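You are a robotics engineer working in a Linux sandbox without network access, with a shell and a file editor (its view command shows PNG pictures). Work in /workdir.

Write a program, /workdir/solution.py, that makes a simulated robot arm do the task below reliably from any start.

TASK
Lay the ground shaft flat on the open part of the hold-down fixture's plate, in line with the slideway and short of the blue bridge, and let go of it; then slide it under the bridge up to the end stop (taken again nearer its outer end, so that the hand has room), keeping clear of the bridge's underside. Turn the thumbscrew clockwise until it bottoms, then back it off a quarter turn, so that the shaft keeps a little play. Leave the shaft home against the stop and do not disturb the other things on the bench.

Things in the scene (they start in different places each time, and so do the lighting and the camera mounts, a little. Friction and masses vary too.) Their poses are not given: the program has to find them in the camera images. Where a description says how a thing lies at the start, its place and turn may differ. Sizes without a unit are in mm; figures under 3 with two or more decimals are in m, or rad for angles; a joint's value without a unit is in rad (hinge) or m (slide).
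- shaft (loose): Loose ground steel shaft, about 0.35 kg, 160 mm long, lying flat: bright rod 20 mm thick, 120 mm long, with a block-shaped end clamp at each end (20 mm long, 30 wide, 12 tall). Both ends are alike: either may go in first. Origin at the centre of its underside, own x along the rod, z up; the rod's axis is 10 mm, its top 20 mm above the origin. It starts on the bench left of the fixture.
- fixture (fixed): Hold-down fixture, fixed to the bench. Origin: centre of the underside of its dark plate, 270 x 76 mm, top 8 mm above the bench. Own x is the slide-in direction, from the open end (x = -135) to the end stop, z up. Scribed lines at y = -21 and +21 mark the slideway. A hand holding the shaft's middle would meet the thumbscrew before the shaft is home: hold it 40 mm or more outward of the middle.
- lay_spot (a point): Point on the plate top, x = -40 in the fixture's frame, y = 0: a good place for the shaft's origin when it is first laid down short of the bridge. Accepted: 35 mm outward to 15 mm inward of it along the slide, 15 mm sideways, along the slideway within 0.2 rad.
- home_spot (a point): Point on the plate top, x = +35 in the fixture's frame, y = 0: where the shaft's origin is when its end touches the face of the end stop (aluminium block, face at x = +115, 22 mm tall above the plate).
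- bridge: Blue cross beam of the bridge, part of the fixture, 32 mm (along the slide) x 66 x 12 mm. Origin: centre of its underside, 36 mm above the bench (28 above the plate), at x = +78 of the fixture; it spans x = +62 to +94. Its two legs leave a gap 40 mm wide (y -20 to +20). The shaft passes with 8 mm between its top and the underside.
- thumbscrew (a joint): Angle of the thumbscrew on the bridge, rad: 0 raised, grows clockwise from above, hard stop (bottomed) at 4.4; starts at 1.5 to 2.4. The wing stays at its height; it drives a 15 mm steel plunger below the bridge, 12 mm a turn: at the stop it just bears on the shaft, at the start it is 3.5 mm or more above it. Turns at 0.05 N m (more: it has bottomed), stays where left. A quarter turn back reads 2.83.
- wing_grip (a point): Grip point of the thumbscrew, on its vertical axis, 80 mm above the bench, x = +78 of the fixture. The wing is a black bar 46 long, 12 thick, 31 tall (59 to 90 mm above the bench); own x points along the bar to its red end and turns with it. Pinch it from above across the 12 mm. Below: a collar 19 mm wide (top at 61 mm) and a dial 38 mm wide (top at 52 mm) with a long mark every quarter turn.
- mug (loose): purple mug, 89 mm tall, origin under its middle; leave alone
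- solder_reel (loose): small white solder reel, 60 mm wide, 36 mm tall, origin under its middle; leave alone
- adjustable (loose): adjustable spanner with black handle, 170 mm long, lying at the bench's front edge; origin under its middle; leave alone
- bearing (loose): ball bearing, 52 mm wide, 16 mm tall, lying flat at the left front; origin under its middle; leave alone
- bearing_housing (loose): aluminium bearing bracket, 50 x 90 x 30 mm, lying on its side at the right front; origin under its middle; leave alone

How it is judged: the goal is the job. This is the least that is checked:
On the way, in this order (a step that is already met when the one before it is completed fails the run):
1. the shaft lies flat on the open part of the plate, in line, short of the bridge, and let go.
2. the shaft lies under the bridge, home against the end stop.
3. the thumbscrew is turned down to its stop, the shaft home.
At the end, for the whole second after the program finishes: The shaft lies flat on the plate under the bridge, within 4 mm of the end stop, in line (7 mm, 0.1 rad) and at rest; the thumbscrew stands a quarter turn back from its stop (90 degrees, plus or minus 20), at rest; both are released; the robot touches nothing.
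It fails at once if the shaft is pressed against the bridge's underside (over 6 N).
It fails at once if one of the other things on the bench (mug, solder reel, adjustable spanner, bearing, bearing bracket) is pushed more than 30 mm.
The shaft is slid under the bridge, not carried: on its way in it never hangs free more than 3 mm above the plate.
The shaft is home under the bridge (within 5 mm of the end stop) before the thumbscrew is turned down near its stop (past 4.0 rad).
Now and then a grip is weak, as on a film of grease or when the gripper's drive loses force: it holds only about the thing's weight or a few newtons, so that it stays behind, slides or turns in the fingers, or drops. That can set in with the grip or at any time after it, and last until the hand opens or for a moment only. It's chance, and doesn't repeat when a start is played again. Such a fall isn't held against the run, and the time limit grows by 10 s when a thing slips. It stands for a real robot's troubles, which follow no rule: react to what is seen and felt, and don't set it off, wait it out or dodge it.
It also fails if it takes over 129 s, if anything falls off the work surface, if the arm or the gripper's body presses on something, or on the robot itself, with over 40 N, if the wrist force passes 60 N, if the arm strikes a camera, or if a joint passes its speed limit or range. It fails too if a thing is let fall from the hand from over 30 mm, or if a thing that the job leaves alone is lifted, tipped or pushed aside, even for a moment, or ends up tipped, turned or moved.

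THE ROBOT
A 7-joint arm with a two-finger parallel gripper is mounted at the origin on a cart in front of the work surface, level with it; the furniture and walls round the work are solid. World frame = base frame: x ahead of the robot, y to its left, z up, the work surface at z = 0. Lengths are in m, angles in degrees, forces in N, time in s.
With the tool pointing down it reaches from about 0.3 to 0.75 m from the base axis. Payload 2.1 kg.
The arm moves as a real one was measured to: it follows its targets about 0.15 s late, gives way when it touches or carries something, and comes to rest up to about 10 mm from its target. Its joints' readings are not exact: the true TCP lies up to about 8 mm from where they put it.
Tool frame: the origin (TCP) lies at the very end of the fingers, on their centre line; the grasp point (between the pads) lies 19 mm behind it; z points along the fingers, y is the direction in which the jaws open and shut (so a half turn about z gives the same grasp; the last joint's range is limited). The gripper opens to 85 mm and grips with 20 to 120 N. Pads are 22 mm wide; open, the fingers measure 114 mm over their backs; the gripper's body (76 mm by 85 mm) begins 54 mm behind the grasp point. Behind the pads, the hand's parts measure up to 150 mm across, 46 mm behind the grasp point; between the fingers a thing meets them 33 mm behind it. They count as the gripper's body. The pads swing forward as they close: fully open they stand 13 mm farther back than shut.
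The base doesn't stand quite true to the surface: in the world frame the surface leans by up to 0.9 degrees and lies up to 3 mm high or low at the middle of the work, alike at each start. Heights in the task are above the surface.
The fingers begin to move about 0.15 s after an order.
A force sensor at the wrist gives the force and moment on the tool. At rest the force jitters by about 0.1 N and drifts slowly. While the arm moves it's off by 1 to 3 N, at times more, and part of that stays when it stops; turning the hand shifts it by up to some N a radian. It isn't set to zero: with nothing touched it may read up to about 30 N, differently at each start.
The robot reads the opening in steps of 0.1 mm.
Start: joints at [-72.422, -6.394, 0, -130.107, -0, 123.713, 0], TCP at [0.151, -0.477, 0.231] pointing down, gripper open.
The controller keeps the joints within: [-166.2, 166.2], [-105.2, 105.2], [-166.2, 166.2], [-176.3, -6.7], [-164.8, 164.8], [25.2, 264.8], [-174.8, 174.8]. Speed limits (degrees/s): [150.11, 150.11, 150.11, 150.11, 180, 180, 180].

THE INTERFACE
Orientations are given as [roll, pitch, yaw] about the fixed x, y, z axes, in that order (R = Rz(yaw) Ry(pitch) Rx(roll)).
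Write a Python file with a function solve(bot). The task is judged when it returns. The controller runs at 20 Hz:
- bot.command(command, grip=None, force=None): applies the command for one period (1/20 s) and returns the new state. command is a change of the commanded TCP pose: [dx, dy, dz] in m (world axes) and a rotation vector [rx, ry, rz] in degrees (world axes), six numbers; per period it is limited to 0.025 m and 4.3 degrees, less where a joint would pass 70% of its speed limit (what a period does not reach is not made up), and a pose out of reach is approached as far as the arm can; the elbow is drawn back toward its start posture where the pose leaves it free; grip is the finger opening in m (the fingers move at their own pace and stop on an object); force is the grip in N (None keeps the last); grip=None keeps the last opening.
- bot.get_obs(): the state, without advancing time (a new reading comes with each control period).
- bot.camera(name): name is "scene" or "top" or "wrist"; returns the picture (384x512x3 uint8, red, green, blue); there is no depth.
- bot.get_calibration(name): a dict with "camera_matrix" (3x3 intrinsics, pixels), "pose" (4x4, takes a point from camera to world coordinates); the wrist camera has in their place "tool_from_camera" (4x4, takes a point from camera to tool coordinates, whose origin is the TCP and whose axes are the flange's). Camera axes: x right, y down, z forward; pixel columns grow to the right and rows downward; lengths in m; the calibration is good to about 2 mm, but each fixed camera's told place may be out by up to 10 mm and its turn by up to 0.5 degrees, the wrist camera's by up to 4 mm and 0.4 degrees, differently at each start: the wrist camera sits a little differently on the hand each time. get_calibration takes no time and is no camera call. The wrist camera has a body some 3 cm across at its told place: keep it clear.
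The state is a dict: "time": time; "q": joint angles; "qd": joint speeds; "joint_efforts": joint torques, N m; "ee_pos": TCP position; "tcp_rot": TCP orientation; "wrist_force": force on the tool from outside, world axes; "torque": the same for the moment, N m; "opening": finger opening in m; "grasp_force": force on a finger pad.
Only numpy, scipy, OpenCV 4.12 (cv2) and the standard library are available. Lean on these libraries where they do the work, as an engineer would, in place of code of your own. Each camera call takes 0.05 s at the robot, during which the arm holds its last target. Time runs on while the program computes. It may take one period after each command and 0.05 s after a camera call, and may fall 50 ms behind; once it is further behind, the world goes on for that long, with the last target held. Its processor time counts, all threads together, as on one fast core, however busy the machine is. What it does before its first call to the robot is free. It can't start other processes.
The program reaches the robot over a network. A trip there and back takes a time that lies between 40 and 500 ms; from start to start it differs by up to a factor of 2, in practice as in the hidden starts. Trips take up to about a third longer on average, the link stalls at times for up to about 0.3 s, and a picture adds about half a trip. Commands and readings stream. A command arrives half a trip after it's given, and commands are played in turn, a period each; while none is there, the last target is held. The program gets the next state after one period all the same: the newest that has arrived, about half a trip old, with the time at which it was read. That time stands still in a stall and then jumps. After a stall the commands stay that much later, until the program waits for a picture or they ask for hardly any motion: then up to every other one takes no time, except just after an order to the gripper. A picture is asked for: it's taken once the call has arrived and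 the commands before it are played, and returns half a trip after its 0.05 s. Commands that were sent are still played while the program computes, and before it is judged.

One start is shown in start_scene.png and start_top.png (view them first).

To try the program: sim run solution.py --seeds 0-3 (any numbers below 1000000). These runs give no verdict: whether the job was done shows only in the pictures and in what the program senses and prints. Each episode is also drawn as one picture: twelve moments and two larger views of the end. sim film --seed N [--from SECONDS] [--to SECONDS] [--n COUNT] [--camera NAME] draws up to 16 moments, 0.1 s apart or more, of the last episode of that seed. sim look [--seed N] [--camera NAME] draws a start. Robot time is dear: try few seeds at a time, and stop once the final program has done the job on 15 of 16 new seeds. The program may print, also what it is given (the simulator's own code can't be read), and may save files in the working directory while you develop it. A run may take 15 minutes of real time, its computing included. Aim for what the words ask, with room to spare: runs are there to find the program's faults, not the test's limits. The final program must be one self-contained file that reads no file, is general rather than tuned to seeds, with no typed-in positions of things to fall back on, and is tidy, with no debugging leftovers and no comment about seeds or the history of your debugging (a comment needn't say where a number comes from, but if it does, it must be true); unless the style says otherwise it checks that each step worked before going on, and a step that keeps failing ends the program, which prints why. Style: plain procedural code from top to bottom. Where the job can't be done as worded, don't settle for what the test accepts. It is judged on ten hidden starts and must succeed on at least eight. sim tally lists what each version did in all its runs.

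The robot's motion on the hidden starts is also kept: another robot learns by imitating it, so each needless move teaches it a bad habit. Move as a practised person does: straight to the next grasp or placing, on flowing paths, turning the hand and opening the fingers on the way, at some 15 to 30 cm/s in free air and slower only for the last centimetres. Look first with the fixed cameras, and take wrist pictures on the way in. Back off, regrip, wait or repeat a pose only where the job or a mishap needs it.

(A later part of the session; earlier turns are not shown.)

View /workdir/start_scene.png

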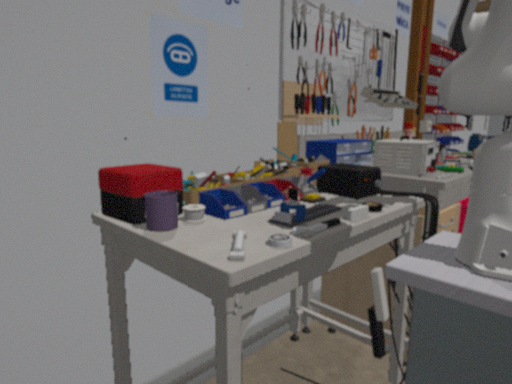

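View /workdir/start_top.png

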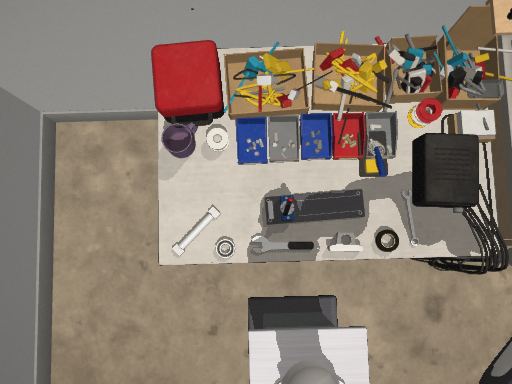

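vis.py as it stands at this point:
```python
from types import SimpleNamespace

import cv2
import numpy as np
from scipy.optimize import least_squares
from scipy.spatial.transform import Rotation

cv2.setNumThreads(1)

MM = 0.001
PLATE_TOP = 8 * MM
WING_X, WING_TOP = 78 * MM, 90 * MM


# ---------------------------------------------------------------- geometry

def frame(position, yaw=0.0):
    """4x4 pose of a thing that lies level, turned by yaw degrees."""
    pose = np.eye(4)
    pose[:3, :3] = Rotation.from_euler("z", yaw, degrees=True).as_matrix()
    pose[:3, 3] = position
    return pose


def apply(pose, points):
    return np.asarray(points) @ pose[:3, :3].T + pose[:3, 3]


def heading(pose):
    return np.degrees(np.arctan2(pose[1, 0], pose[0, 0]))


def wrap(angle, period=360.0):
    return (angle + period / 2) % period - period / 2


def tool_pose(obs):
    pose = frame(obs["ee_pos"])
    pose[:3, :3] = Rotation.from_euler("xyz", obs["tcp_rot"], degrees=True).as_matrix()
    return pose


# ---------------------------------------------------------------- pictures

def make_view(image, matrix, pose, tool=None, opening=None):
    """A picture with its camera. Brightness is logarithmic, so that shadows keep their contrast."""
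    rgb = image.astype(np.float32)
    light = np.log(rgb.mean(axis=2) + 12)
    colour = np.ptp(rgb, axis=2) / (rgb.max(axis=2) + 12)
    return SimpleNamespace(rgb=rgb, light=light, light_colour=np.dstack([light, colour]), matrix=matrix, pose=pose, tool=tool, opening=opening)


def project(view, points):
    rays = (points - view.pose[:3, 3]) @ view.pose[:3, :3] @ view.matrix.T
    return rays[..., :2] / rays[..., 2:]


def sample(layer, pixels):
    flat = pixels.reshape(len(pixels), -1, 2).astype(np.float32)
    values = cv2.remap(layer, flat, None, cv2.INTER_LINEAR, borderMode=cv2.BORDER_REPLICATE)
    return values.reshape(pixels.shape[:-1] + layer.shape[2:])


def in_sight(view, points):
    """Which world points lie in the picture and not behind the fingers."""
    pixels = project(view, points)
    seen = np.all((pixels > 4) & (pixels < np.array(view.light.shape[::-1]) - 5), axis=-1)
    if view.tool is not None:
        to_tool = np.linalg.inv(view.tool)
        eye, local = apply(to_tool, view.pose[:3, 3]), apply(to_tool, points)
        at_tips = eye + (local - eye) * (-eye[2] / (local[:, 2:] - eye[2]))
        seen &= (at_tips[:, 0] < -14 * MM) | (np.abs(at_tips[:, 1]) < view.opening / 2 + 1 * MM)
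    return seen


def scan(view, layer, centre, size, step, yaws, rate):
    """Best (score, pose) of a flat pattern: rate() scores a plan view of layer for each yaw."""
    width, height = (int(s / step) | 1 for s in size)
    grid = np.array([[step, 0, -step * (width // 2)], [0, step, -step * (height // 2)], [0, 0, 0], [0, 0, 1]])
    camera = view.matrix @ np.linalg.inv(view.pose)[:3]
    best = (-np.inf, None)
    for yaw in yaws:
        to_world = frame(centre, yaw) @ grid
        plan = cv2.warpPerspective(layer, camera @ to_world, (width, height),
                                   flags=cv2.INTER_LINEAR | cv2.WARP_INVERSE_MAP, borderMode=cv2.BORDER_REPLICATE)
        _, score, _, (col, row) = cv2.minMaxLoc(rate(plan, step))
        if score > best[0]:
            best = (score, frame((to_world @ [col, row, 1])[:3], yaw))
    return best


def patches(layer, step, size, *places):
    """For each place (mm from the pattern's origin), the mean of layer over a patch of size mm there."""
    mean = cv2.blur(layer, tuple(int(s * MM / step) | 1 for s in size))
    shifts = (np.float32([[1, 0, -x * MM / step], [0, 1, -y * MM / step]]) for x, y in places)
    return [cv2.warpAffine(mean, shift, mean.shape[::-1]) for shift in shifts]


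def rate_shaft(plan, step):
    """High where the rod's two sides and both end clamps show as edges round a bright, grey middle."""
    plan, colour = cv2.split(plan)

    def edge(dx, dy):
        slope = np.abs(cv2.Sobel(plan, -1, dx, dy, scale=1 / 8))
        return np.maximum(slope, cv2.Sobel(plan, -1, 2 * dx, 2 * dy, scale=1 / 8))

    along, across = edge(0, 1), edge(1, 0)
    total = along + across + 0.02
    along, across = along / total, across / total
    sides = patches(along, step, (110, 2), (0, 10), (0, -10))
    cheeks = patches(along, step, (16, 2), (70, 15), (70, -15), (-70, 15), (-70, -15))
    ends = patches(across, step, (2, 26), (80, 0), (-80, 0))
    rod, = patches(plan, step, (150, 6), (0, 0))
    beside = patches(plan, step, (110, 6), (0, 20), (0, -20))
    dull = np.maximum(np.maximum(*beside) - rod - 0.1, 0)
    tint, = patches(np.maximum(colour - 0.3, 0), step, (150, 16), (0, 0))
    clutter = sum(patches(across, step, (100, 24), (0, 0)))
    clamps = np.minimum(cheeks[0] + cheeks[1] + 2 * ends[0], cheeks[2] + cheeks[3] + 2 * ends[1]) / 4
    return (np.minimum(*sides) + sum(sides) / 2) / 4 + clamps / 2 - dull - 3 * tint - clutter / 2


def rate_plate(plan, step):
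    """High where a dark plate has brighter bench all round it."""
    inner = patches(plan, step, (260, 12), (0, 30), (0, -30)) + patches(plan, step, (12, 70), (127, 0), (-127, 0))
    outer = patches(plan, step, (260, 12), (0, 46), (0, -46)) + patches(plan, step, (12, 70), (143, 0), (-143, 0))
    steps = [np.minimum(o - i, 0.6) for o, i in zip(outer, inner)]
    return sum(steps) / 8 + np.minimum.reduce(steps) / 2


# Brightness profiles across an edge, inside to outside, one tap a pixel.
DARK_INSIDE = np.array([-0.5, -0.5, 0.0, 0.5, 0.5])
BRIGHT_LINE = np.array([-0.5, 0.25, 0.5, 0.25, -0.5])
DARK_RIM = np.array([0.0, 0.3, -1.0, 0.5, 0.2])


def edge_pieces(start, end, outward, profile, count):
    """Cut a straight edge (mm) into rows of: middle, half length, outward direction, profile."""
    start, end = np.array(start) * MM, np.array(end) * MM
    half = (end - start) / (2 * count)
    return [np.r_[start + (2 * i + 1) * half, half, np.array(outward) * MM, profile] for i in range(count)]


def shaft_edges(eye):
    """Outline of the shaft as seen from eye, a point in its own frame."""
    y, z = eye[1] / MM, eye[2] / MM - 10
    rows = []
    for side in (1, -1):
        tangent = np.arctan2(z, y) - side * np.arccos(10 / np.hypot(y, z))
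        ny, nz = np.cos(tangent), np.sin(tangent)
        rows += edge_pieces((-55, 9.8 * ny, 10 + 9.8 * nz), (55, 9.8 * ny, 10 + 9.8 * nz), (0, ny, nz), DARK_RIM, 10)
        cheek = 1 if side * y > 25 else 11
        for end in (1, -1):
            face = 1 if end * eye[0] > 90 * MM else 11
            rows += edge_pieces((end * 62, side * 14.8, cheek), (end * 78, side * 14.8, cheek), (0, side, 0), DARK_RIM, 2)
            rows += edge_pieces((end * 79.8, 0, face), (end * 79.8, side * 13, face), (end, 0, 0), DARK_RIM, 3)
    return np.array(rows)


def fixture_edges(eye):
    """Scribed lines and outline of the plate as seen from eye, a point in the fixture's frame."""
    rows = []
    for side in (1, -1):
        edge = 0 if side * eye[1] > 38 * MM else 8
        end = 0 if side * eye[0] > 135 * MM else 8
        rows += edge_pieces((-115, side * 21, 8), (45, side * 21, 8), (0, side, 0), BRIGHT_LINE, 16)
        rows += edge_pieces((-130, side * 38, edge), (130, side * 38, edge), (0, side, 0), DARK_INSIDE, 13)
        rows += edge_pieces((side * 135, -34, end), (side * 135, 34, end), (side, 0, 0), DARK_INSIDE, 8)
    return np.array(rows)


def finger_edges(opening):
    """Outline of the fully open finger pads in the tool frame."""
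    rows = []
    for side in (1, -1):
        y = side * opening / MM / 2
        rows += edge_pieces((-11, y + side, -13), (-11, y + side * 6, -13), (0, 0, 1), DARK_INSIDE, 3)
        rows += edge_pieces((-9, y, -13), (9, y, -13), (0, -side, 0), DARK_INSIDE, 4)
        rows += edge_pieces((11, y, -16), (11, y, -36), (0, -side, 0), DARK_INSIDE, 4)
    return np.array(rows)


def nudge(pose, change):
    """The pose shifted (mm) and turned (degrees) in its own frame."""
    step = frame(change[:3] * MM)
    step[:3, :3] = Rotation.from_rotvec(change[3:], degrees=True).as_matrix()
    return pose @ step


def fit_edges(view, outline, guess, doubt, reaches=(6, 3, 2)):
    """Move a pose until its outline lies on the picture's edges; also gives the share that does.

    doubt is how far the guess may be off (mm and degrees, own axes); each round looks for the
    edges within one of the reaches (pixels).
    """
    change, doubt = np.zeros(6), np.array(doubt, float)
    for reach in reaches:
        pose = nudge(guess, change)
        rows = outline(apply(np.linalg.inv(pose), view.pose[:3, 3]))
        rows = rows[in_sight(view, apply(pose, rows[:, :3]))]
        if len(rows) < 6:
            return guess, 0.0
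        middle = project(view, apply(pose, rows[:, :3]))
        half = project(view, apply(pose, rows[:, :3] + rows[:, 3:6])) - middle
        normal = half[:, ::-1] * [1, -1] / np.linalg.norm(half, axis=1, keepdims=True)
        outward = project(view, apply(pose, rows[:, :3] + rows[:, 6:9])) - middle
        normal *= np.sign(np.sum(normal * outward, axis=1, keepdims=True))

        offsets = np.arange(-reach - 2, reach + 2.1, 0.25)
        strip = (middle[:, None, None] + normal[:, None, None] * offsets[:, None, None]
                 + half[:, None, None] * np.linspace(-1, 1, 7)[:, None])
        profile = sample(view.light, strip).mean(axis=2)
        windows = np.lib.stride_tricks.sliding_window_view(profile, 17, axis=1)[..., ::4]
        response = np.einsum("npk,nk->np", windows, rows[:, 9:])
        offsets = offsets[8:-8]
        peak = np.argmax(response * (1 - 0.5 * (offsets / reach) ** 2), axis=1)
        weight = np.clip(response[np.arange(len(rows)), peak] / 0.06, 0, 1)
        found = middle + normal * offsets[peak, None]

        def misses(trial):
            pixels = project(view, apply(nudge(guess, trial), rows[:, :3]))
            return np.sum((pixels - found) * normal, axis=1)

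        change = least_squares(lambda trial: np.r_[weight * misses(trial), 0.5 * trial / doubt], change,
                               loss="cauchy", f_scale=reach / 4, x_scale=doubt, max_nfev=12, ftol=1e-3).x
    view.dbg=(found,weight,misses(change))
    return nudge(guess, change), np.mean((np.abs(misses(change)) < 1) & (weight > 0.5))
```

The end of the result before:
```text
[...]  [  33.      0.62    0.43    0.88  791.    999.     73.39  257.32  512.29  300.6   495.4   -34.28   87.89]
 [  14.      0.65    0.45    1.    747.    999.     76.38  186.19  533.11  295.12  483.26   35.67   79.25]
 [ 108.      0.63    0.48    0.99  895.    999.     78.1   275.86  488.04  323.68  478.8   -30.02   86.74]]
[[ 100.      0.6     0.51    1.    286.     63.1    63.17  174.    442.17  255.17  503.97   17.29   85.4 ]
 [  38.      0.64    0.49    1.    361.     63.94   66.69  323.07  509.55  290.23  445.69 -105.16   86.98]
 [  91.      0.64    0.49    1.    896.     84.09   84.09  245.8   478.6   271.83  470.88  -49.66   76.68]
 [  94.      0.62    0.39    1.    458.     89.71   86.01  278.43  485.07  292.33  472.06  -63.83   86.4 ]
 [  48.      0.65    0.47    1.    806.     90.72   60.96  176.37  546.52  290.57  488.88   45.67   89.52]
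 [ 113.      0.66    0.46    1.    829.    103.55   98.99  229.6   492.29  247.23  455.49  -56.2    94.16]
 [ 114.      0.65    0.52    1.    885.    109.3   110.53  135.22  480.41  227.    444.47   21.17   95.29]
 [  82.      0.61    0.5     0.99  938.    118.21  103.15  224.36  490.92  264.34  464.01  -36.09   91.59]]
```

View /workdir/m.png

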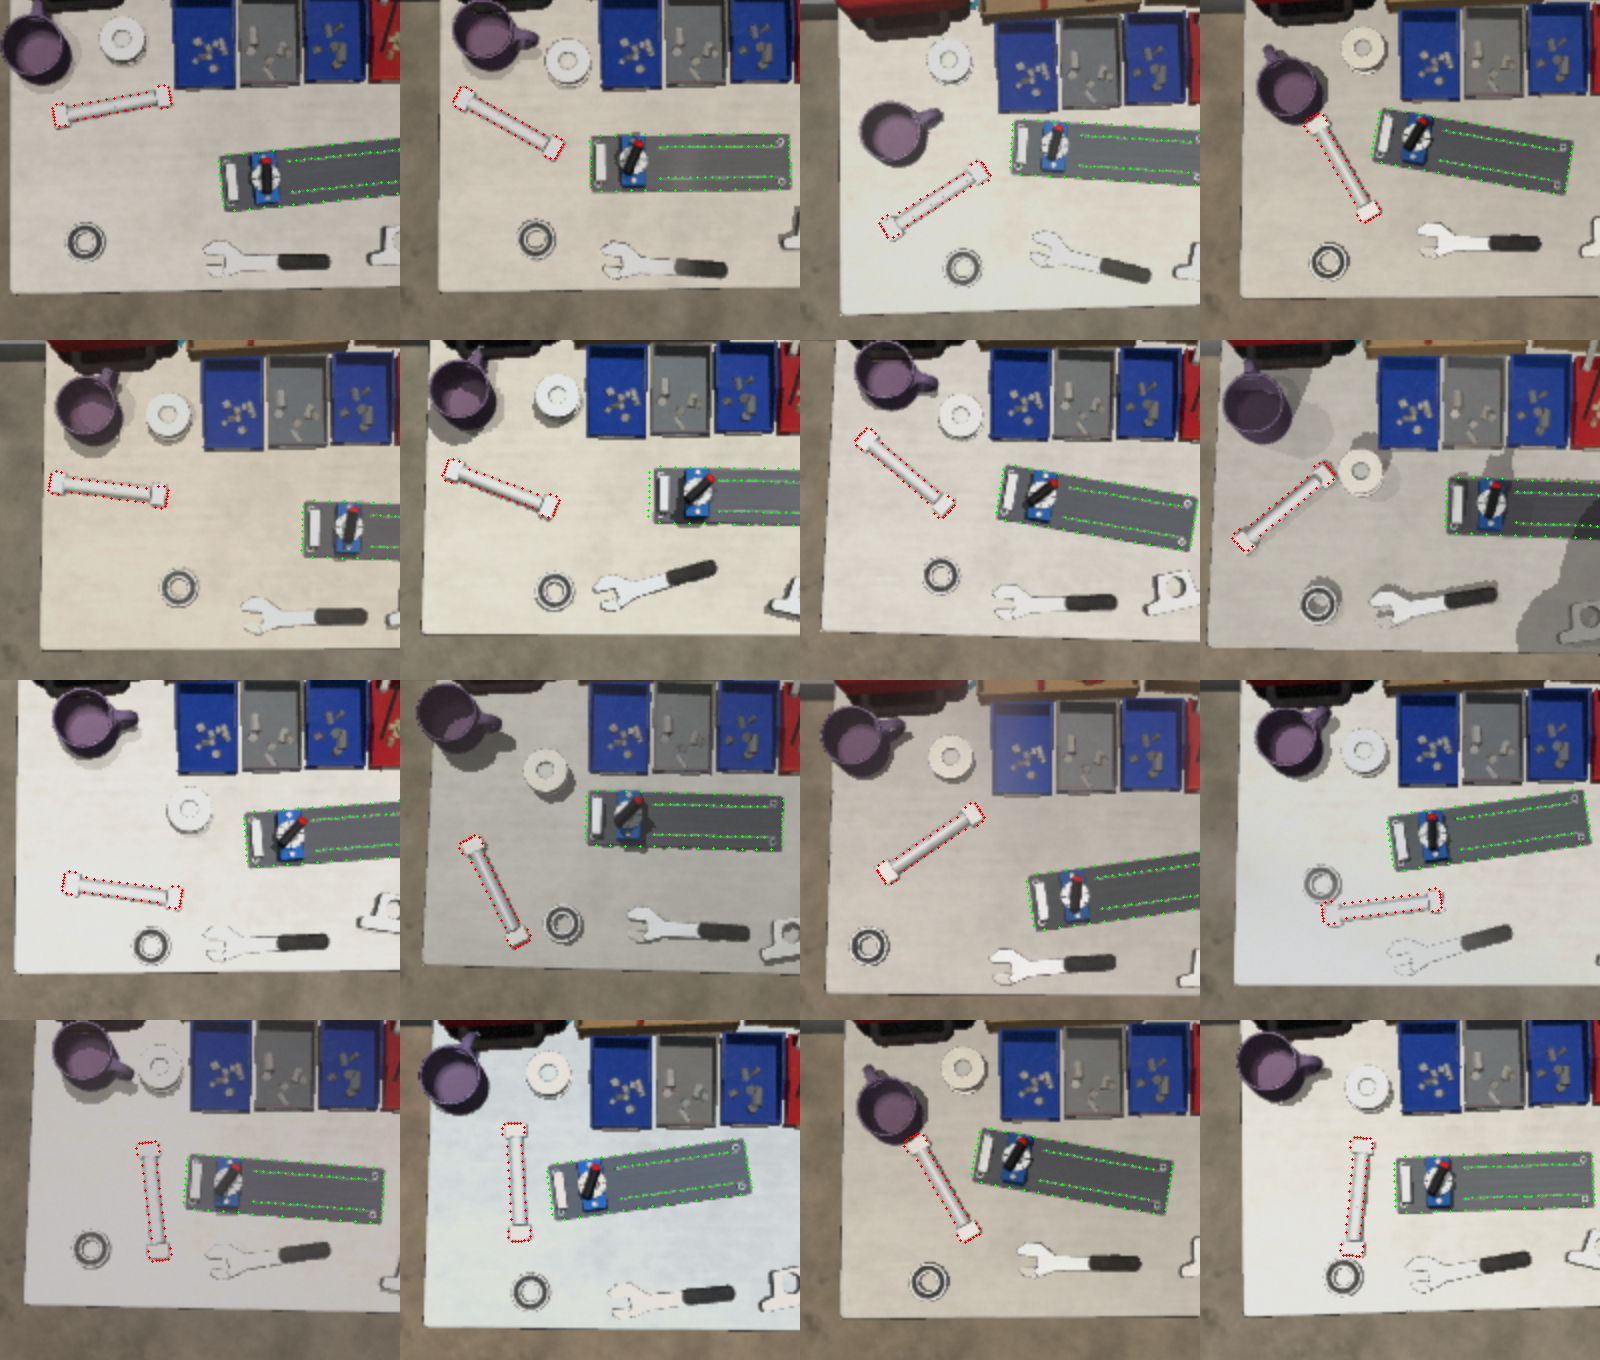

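```bash
cd /workdir; cat > t1.py <<'E'
import pickle,time,glob
from vis import *
cal,log,pics=pickle.load(open('data/p1.pkl','rb'))
np.set_printoptions(precision=1,suppress=True,linewidth=220)
def draw(im,v,P,rows,c):
    for p in project(v,apply(P,rows[:,:3])): cv2.circle(im,(int(p[0]),int(p[1])),0,c,-1)
def one(i):
    im=cv2.imread(f'pics/look_{i}.png');v=make_view(im[...,::-1],cal['top']['camera_matrix'],cal['top']['pose'])
    sf,F=scan(v,v.light,(.5,0,.008),(.8,.8),.005,np.arange(0,180,3),rate_plate)
    F[2,3]=0
    F,q=fit_edges(v,fixture_edges,F,(10,10,1,.1,.1,3),(3,2))
    ss,S=scan(v,v.light_colour,(.5,.15,.01),(.7,.7),.0025,np.arange(0,180,3),rate_shaft)
    S[2,3]=0
    keep=v.light_colour.copy()
    cv2.line(keep,tuple(project(v,apply(S,[.05,0,0])).astype(int)),tuple(project(v,apply(S,[-.05,0,0])).astype(int)),(5,1),12)
    s2,S2=scan(v,keep,(.5,.15,.01),(.7,.7),.0025,np.arange(0,180,3),rate_shaft)
    e=np.array([0,0,1]);draw(im,v,F,fixture_edges(e),(0,255,0));draw(im,v,S,shaft_edges(e),(0,0,255));draw(im,v,S2,shaft_edges(e),(255,0,255))
    return (i,ss,s2,sf,q,*S[:2,3]*1e3,*F[:2,3]*1e3,heading(F)),im
from multiprocessing import Pool
res,out=zip(*Pool(4).map(one,list(range(1,9))+list(range(11,123))))
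r=np.array(res);np.set_printoptions(precision=2)
print(r.min(0),r.max(0),sep='\n')
o=list(np.argsort(r[:,1]-r[:,2])[:4])+list(np.argsort(r[:,4])[:3])+list(np.argsort(r[:,5])[:2]);print(r[o])
cv2.imwrite('m.png',np.vstack([np.hstack([out[j] for j in o[i:i+3]]) for i in range(0,9,3)]))
E
python3 t1.py
```

View /workdir/m.png

```text
[   1.      0.54    0.38    0.26    0.43  178.9    -5.91  423.73 -110.58    1.74]
[122.     0.74   0.59   0.57   1.   569.73 369.93 723.71 155.69 101.77]
[[122.     0.58   0.57   0.44   1.   428.32 272.72 502.07 -29.61  93.14]
 [ 98.     0.61   0.58   0.37   1.   427.23 309.33 521.08  51.59  87.46]
 [ 43.     0.61   0.58   0.38   1.   490.93 260.36 424.36  -5.77  96.87]
 [117.     0.6    0.56   0.44   1.   405.01 192.8  505.71  46.8   96.93]
 [ 73.     0.56   0.39   0.26   0.43 502.09 332.9  723.71 130.72   1.74]
 [ 57.     0.7    0.47   0.37   0.49 472.91 254.06 711.17 155.69   3.37]
 [ 33.     0.62   0.43   0.41   0.88 512.29 300.6  495.4  -34.28  87.89]
 [ 66.     0.62   0.55   0.38   0.97 178.9   -5.91 431.31   6.6   84.11]
 [ 50.     0.64   0.43   0.38   1.   381.39 325.39 477.24  94.    95.27]]
```

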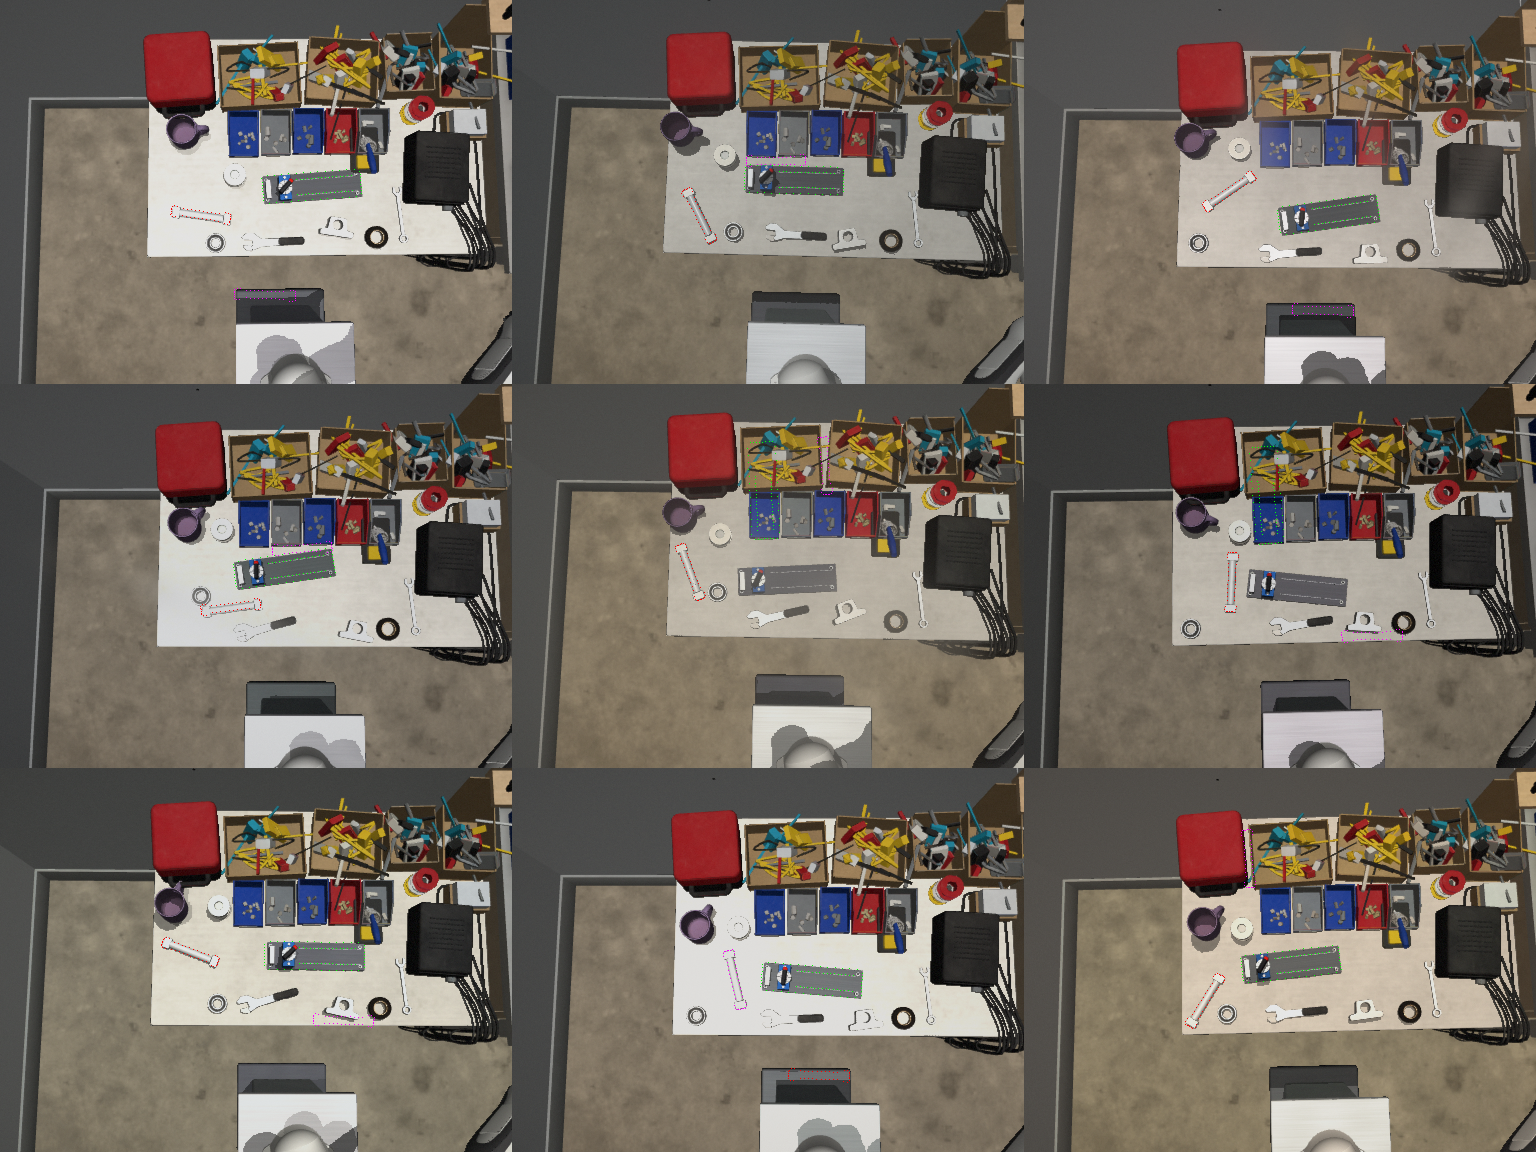

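```bash
cd /workdir; python3 - <<'E'
s=open('vis.py').read()
a=s.index('def scan(');b=s.index('def patches')
s=s[:a]+'''def scan(view, rate, centre, radius, length, step, yaws):
    """Best (score, pose) of a flat pattern within radius of centre; rate() scores a plan view."""
    half = int((radius + length / 2) / step) + 4
    size = (2 * half + 1,) * 2
    allowed = cv2.circle(np.zeros(size, np.uint8), (half, half), int(radius / step), 1, -1)
    grid = np.array([[step, 0, -step * half], [0, step, -step * half], [0, 0, 0], [0, 0, 1]])
    camera = view.matrix @ np.linalg.inv(view.pose)[:3]
    best = (-np.inf, None)
    for yaw in yaws:
        to_world = frame(centre, yaw) @ grid
        plan = cv2.warpPerspective(view.light_colour, camera @ to_world, size, borderMode=cv2.BORDER_REPLICATE,
                                   flags=cv2.INTER_LINEAR | cv2.WARP_INVERSE_MAP)
        _, score, _, (col, row) = cv2.minMaxLoc(rate(*cv2.split(plan), step), allowed)
        if score > best[0]:
            best = (score, frame((to_world @ [col, row, 1])[:3], yaw))
    return best


'''+s[b:]
s=s.replace('def rate_shaft(plan, step)','def rate_shaft(plan, colour, step)').replace('''    plan, colour = cv2.split(plan)

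''','').replace('def rate_plate(plan, step)','def rate_plate(plan, colour, step)').replace('''    return sum(steps) / 8 + np.minimum.reduce(steps) / 2''','''    tint, = patches(np.maximum(colour - 0.25, 0), step, (270, 70), (0, 0))
    return sum(steps) / 8 + np.minimum.reduce(steps) / 2 - 2 * tint''')
open('vis.py','w').write(s)
s=open('t1.py').read()
s=s.replace("scan(v,v.light,(.5,0,.008),(.8,.8),.005,np.arange(0,180,3),rate_plate)","scan(v,rate_plate,(.5,0,.008),.25,.3,.005,np.arange(0,180,3))")
s=s.replace("scan(v,v.light_colour,(.5,.15,.01),(.7,.7),.0025,np.arange(0,180,3),rate_shaft)","scan(v,rate_shaft,F[:3,3]+(0,.3,.01),.22,.16,.0025,np.arange(0,180,3))")
s=s.replace("keep=v.light_colour.copy()","keep=v.light_colour").replace("scan(v,keep,(.5,.15,.01),(.7,.7),.0025,np.arange(0,180,3),rate_shaft)","scan(v,rate_shaft,F[:3,3]+(0,.3,.01),.22,.16,.0025,np.arange(0,180,3))")
open('t1.py','w').write(s)
E
python3 t1.py
cat > t2.py <<'E'
import pickle,time
from vis import *
import vis
cal,log,pics=pickle.load(open('data/p1.pkl','rb'))
np.set_printoptions(precision=2,suppress=True,linewidth=220)
K=cal['wrist']['camera_matrix'];M=cal['wrist']['tool_from_camera']
out=[]
def show(im,v,P,fn,c=(0,255,0)):
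    rows=fn(apply(np.linalg.inv(P),v.pose[:3,3]))
    for p in project(v,apply(P,rows[:,:3])): cv2.circle(im,(int(p[0]*2+.5),int(p[1]*2+.5)),1,c,-1)
    for p,w,m in zip(*v.dbg):
        if w<.5 or abs(m)>1: cv2.circle(im,(int(p[0]*2+.5),int(p[1]*2+.5)),2,(0,0,255),-1)
big=lambda i:cv2.resize((255*(i[...,::-1]/255.)**.7).astype('uint8'),None,fx=2,fy=2)
for i in (1,2):
    n,im,o,k=pics[i];v=make_view(im,K,M)
    fn=lambda e:finger_edges(o['opening'])
    P,q=fit_edges(v,fn,np.eye(4),(3,3,3,.01,.01,.3),(14,6,3,2));print(q,P[:3,3]*1e3,heading(P),v.dbg[2])
    b=big(im);show(b,v,P,fn)
out.append(b)
M=np.linalg.inv(P)@M
for i in (2,3,4):
    n,im,o,k=pics[i];T=tool_pose(o);v=make_view(im,K,T@M,T,o['opening'])
    t=time.time();s,S=scan(v,rate_shaft,(.443,.289,.01),.035,.16,.001,np.arange(-6,7,2)-21);S[2,3]=0;t1=time.time()
    print(s,S[:3,3]*1e3,heading(S))
    S,q=fit_edges(v,shaft_edges,S,(3,3,8,.1,.7,2));print(q,S[:3,3]*1e3,Rotation.from_matrix(S[:3,:3]).as_euler('xyz',degrees=True),t1-t,time.time()-t1)
    if i==3:b=big(im);show(b,v,S,shaft_edges);out.append(b)
F=frame((.484,.039,0),101)
for i in (5,6,7,8):
    n,im,o,k=pics[i];T=tool_pose(o);v=make_view(im,K,T@M,T,o['opening'])
    G,q=fit_edges(v,fixture_edges,F,(10,10,8,.7,.7,2),(20,10,4,2));print(q,G[:3,3]*1e3,Rotation.from_matrix(G[:3,:3]).as_euler('xyz',degrees=True))
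    if i in(5,8):b=big(im);show(b,v,G,fixture_edges);out.append(b)
cv2.imwrite('m.png',np.vstack([np.hstack(out[:2]),np.hstack(out[2:])]))
E
python3 t2.py
```

View /workdir/m.png

```text
[   1.      0.54    0.29    0.24    0.88  380.95  190.06  423.73 -110.58   75.57]
[122.     0.74   0.59   0.55   1.   569.67 369.62 546.37 144.07 101.77]
[[ 18.     0.65   0.59   0.46   1.   462.14 264.1  461.97 -57.41  85.46]
 [115.     0.61   0.49   0.37   0.96 507.07 265.86 454.73 -53.77  90.12]
 [ 98.     0.61   0.49   0.34   1.   429.71 310.64 521.08  51.59  87.46]
 [ 78.     0.62   0.49   0.34   1.   449.67 296.88 477.52  89.24  94.38]
 [ 33.     0.62   0.33   0.37   0.88 510.66 299.97 495.4  -34.28  87.89]
 [ 13.     0.58   0.37   0.33   0.89 423.35 241.87 464.     2.26  76.42]
 [ 61.     0.6    0.34   0.41   0.89 446.75 311.76 483.54 -36.74 101.77]
 [ 50.     0.66   0.38   0.35   1.   380.95 328.35 477.24  94.    95.27]
 [117.     0.59   0.34   0.4    1.   401.52 190.06 505.71  46.8   96.93]]
0.7727272727272727 [ 1.29  1.78 -1.35] -0.264990847913474 [ 0.03  0.04 -1.2   0.2  -0.08 -0.11  0.12  0.04  0.03 -0.23  0.01 -1.95 -1.95  0.04 -0.08 -0.05 -0.03  0.25 -0.01 -0.01 -0.01 -0.01]
0.6818181818181818 [ 2.21  1.58 -1.81] 1.0069676773588374 [-1.43  2.08 -1.42  0.31  0.04 -0.22  0.02 -0.01 -0.01 -0.01 -0.01  0.38  0.13  0.12 -0.93 -0.67 -0.41  0.1   1.18  1.18  1.42  1.42]
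0.5261797904968262 [459.74 274.01   0.  ] -21.0
0.95 [457.75 275.75   7.36] [ -0.    -0.4  -20.97] 0.032701730728149414 0.011790275573730469
0.519339382648468 [459.16 275.3    0.  ] -21.0
0.925 [456.98 276.8    6.79] [ -0.    -0.45 -20.84] 0.034773826599121094 0.01170206069946289
0.463608980178833 [461.39 275.51   0.  ] -21.0
0.7333333333333333 [459.91 276.3    6.25] [ -0.    -0.09 -20.77] 0.03492474555969238 0.009984731674194336
0.8545454545454545 [493.66  39.22   6.9 ] [  1.29  -0.6  101.81]
0.4411764705882353 [476.23  37.72   4.46] [ -0.07   0.08 101.9 ]
0.8333333333333334 [493.91  40.3    5.51] [  0.21  -0.11 101.81]
0.8 [494.92  37.72   6.06] [  0.63   1.4  101.51]
```

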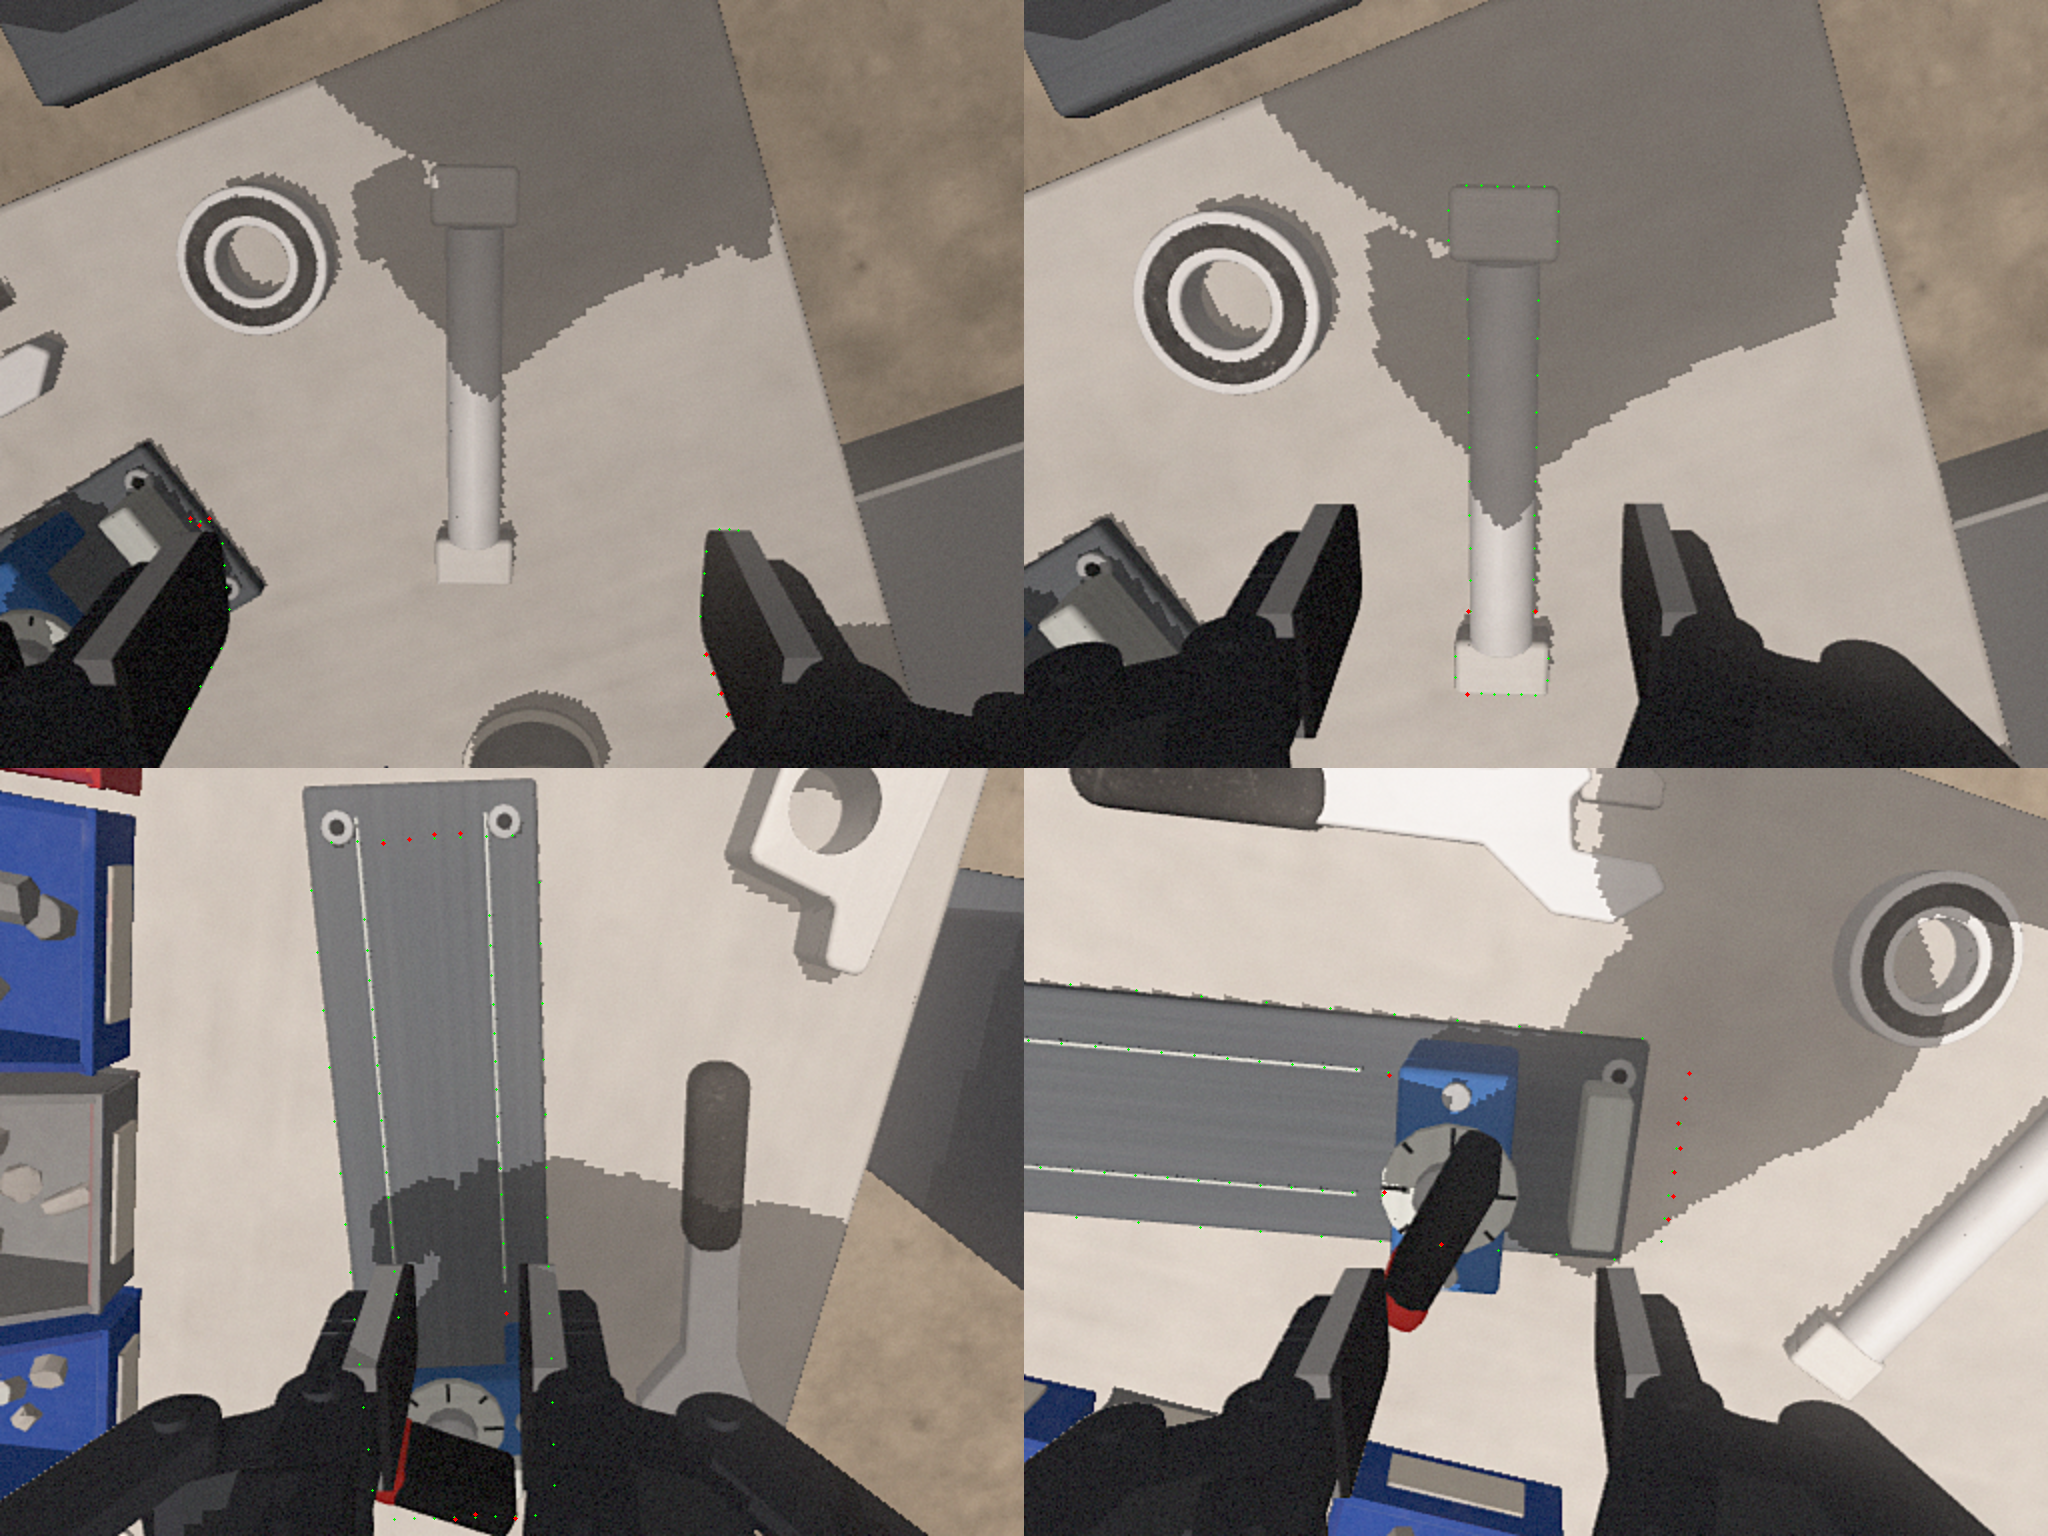

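```bash
cd /workdir; cat > t3.py <<'E'
import pickle,time
from vis import *
cal,log,pics=pickle.load(open('data/p1.pkl','rb'))
np.set_printoptions(precision=2,suppress=True,linewidth=220)
K=cal['wrist']['camera_matrix'];M=cal['wrist']['tool_from_camera']
n,im,o,k=pics[1];v=make_view(im,K,M)
P,q=fit_edges(v,lambda e:finger_edges(o['opening']),np.eye(4),(3,3,3,.01,.01,.3),(14,6,3,2));M=np.linalg.inv(P)@M
out=[]
for i in (1,3,8,5,6):
    n,im,o,k=pics[i];v=make_view(im,K,M);print(o['opening'])
    row=[]
    for side in (1,-1):
        z,y=np.mgrid[3:-62:-.125,-6:14:.125];pts=np.dstack([0*y-11,side*(y+o['opening']*500),z])*MM
        a=sample(v.rgb,project(v,pts));a=(255*(a/255)**.5).astype('uint8')[...,::-1].copy()
        for t in range(0,60,10): a[(3+t)*8,::6]=(0,255,0)
        for t in (0,5,10): a[::6,(6+t)*8]=(0,255,0)
        row.append(a)
    out+=row
top=np.hstack(out)
n,im,o,k=pics[8];T=tool_pose(o);v=make_view(im,K,T@M,T,o['opening'])
G,q=fit_edges(v,fixture_edges,frame((.497,.025,0.006),101.6),(10,10,8,.7,.7,2),(10,4,2));print(q,G[:3,3]*1e3,Rotation.from_matrix(G[:3,:3]).as_euler('xyz',degrees=True))
row=[]
for h in (8,48,89):
    y,x=np.mgrid[55:-55:-.2,34:140.6:.2];a=sample(v.rgb,project(v,apply(G,np.dstack([x,y,0*x+h])*MM)));a=(255*(a/255)**.5).astype('uint8')[...,::-1].copy()
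    for t in (-33,0,33): a[(55-t)*5,::6]=(0,255,0)
    for t in (62,78,94,115,135): a[::6,(t-34)*5]=(0,255,0)
    row.append(a)
b=np.hstack(row);cv2.imwrite('m.png',np.vstack([top[:,:b.shape[1]],b]))
E
python3 t3.py
```

View /workdir/m.png

```text
0.085386
0.050008000000000004
0.040033
0.019950000000000002
0.0
0.9787234042553191 [496.67  24.17   6.22] [  0.6    0.4  100.55]
```

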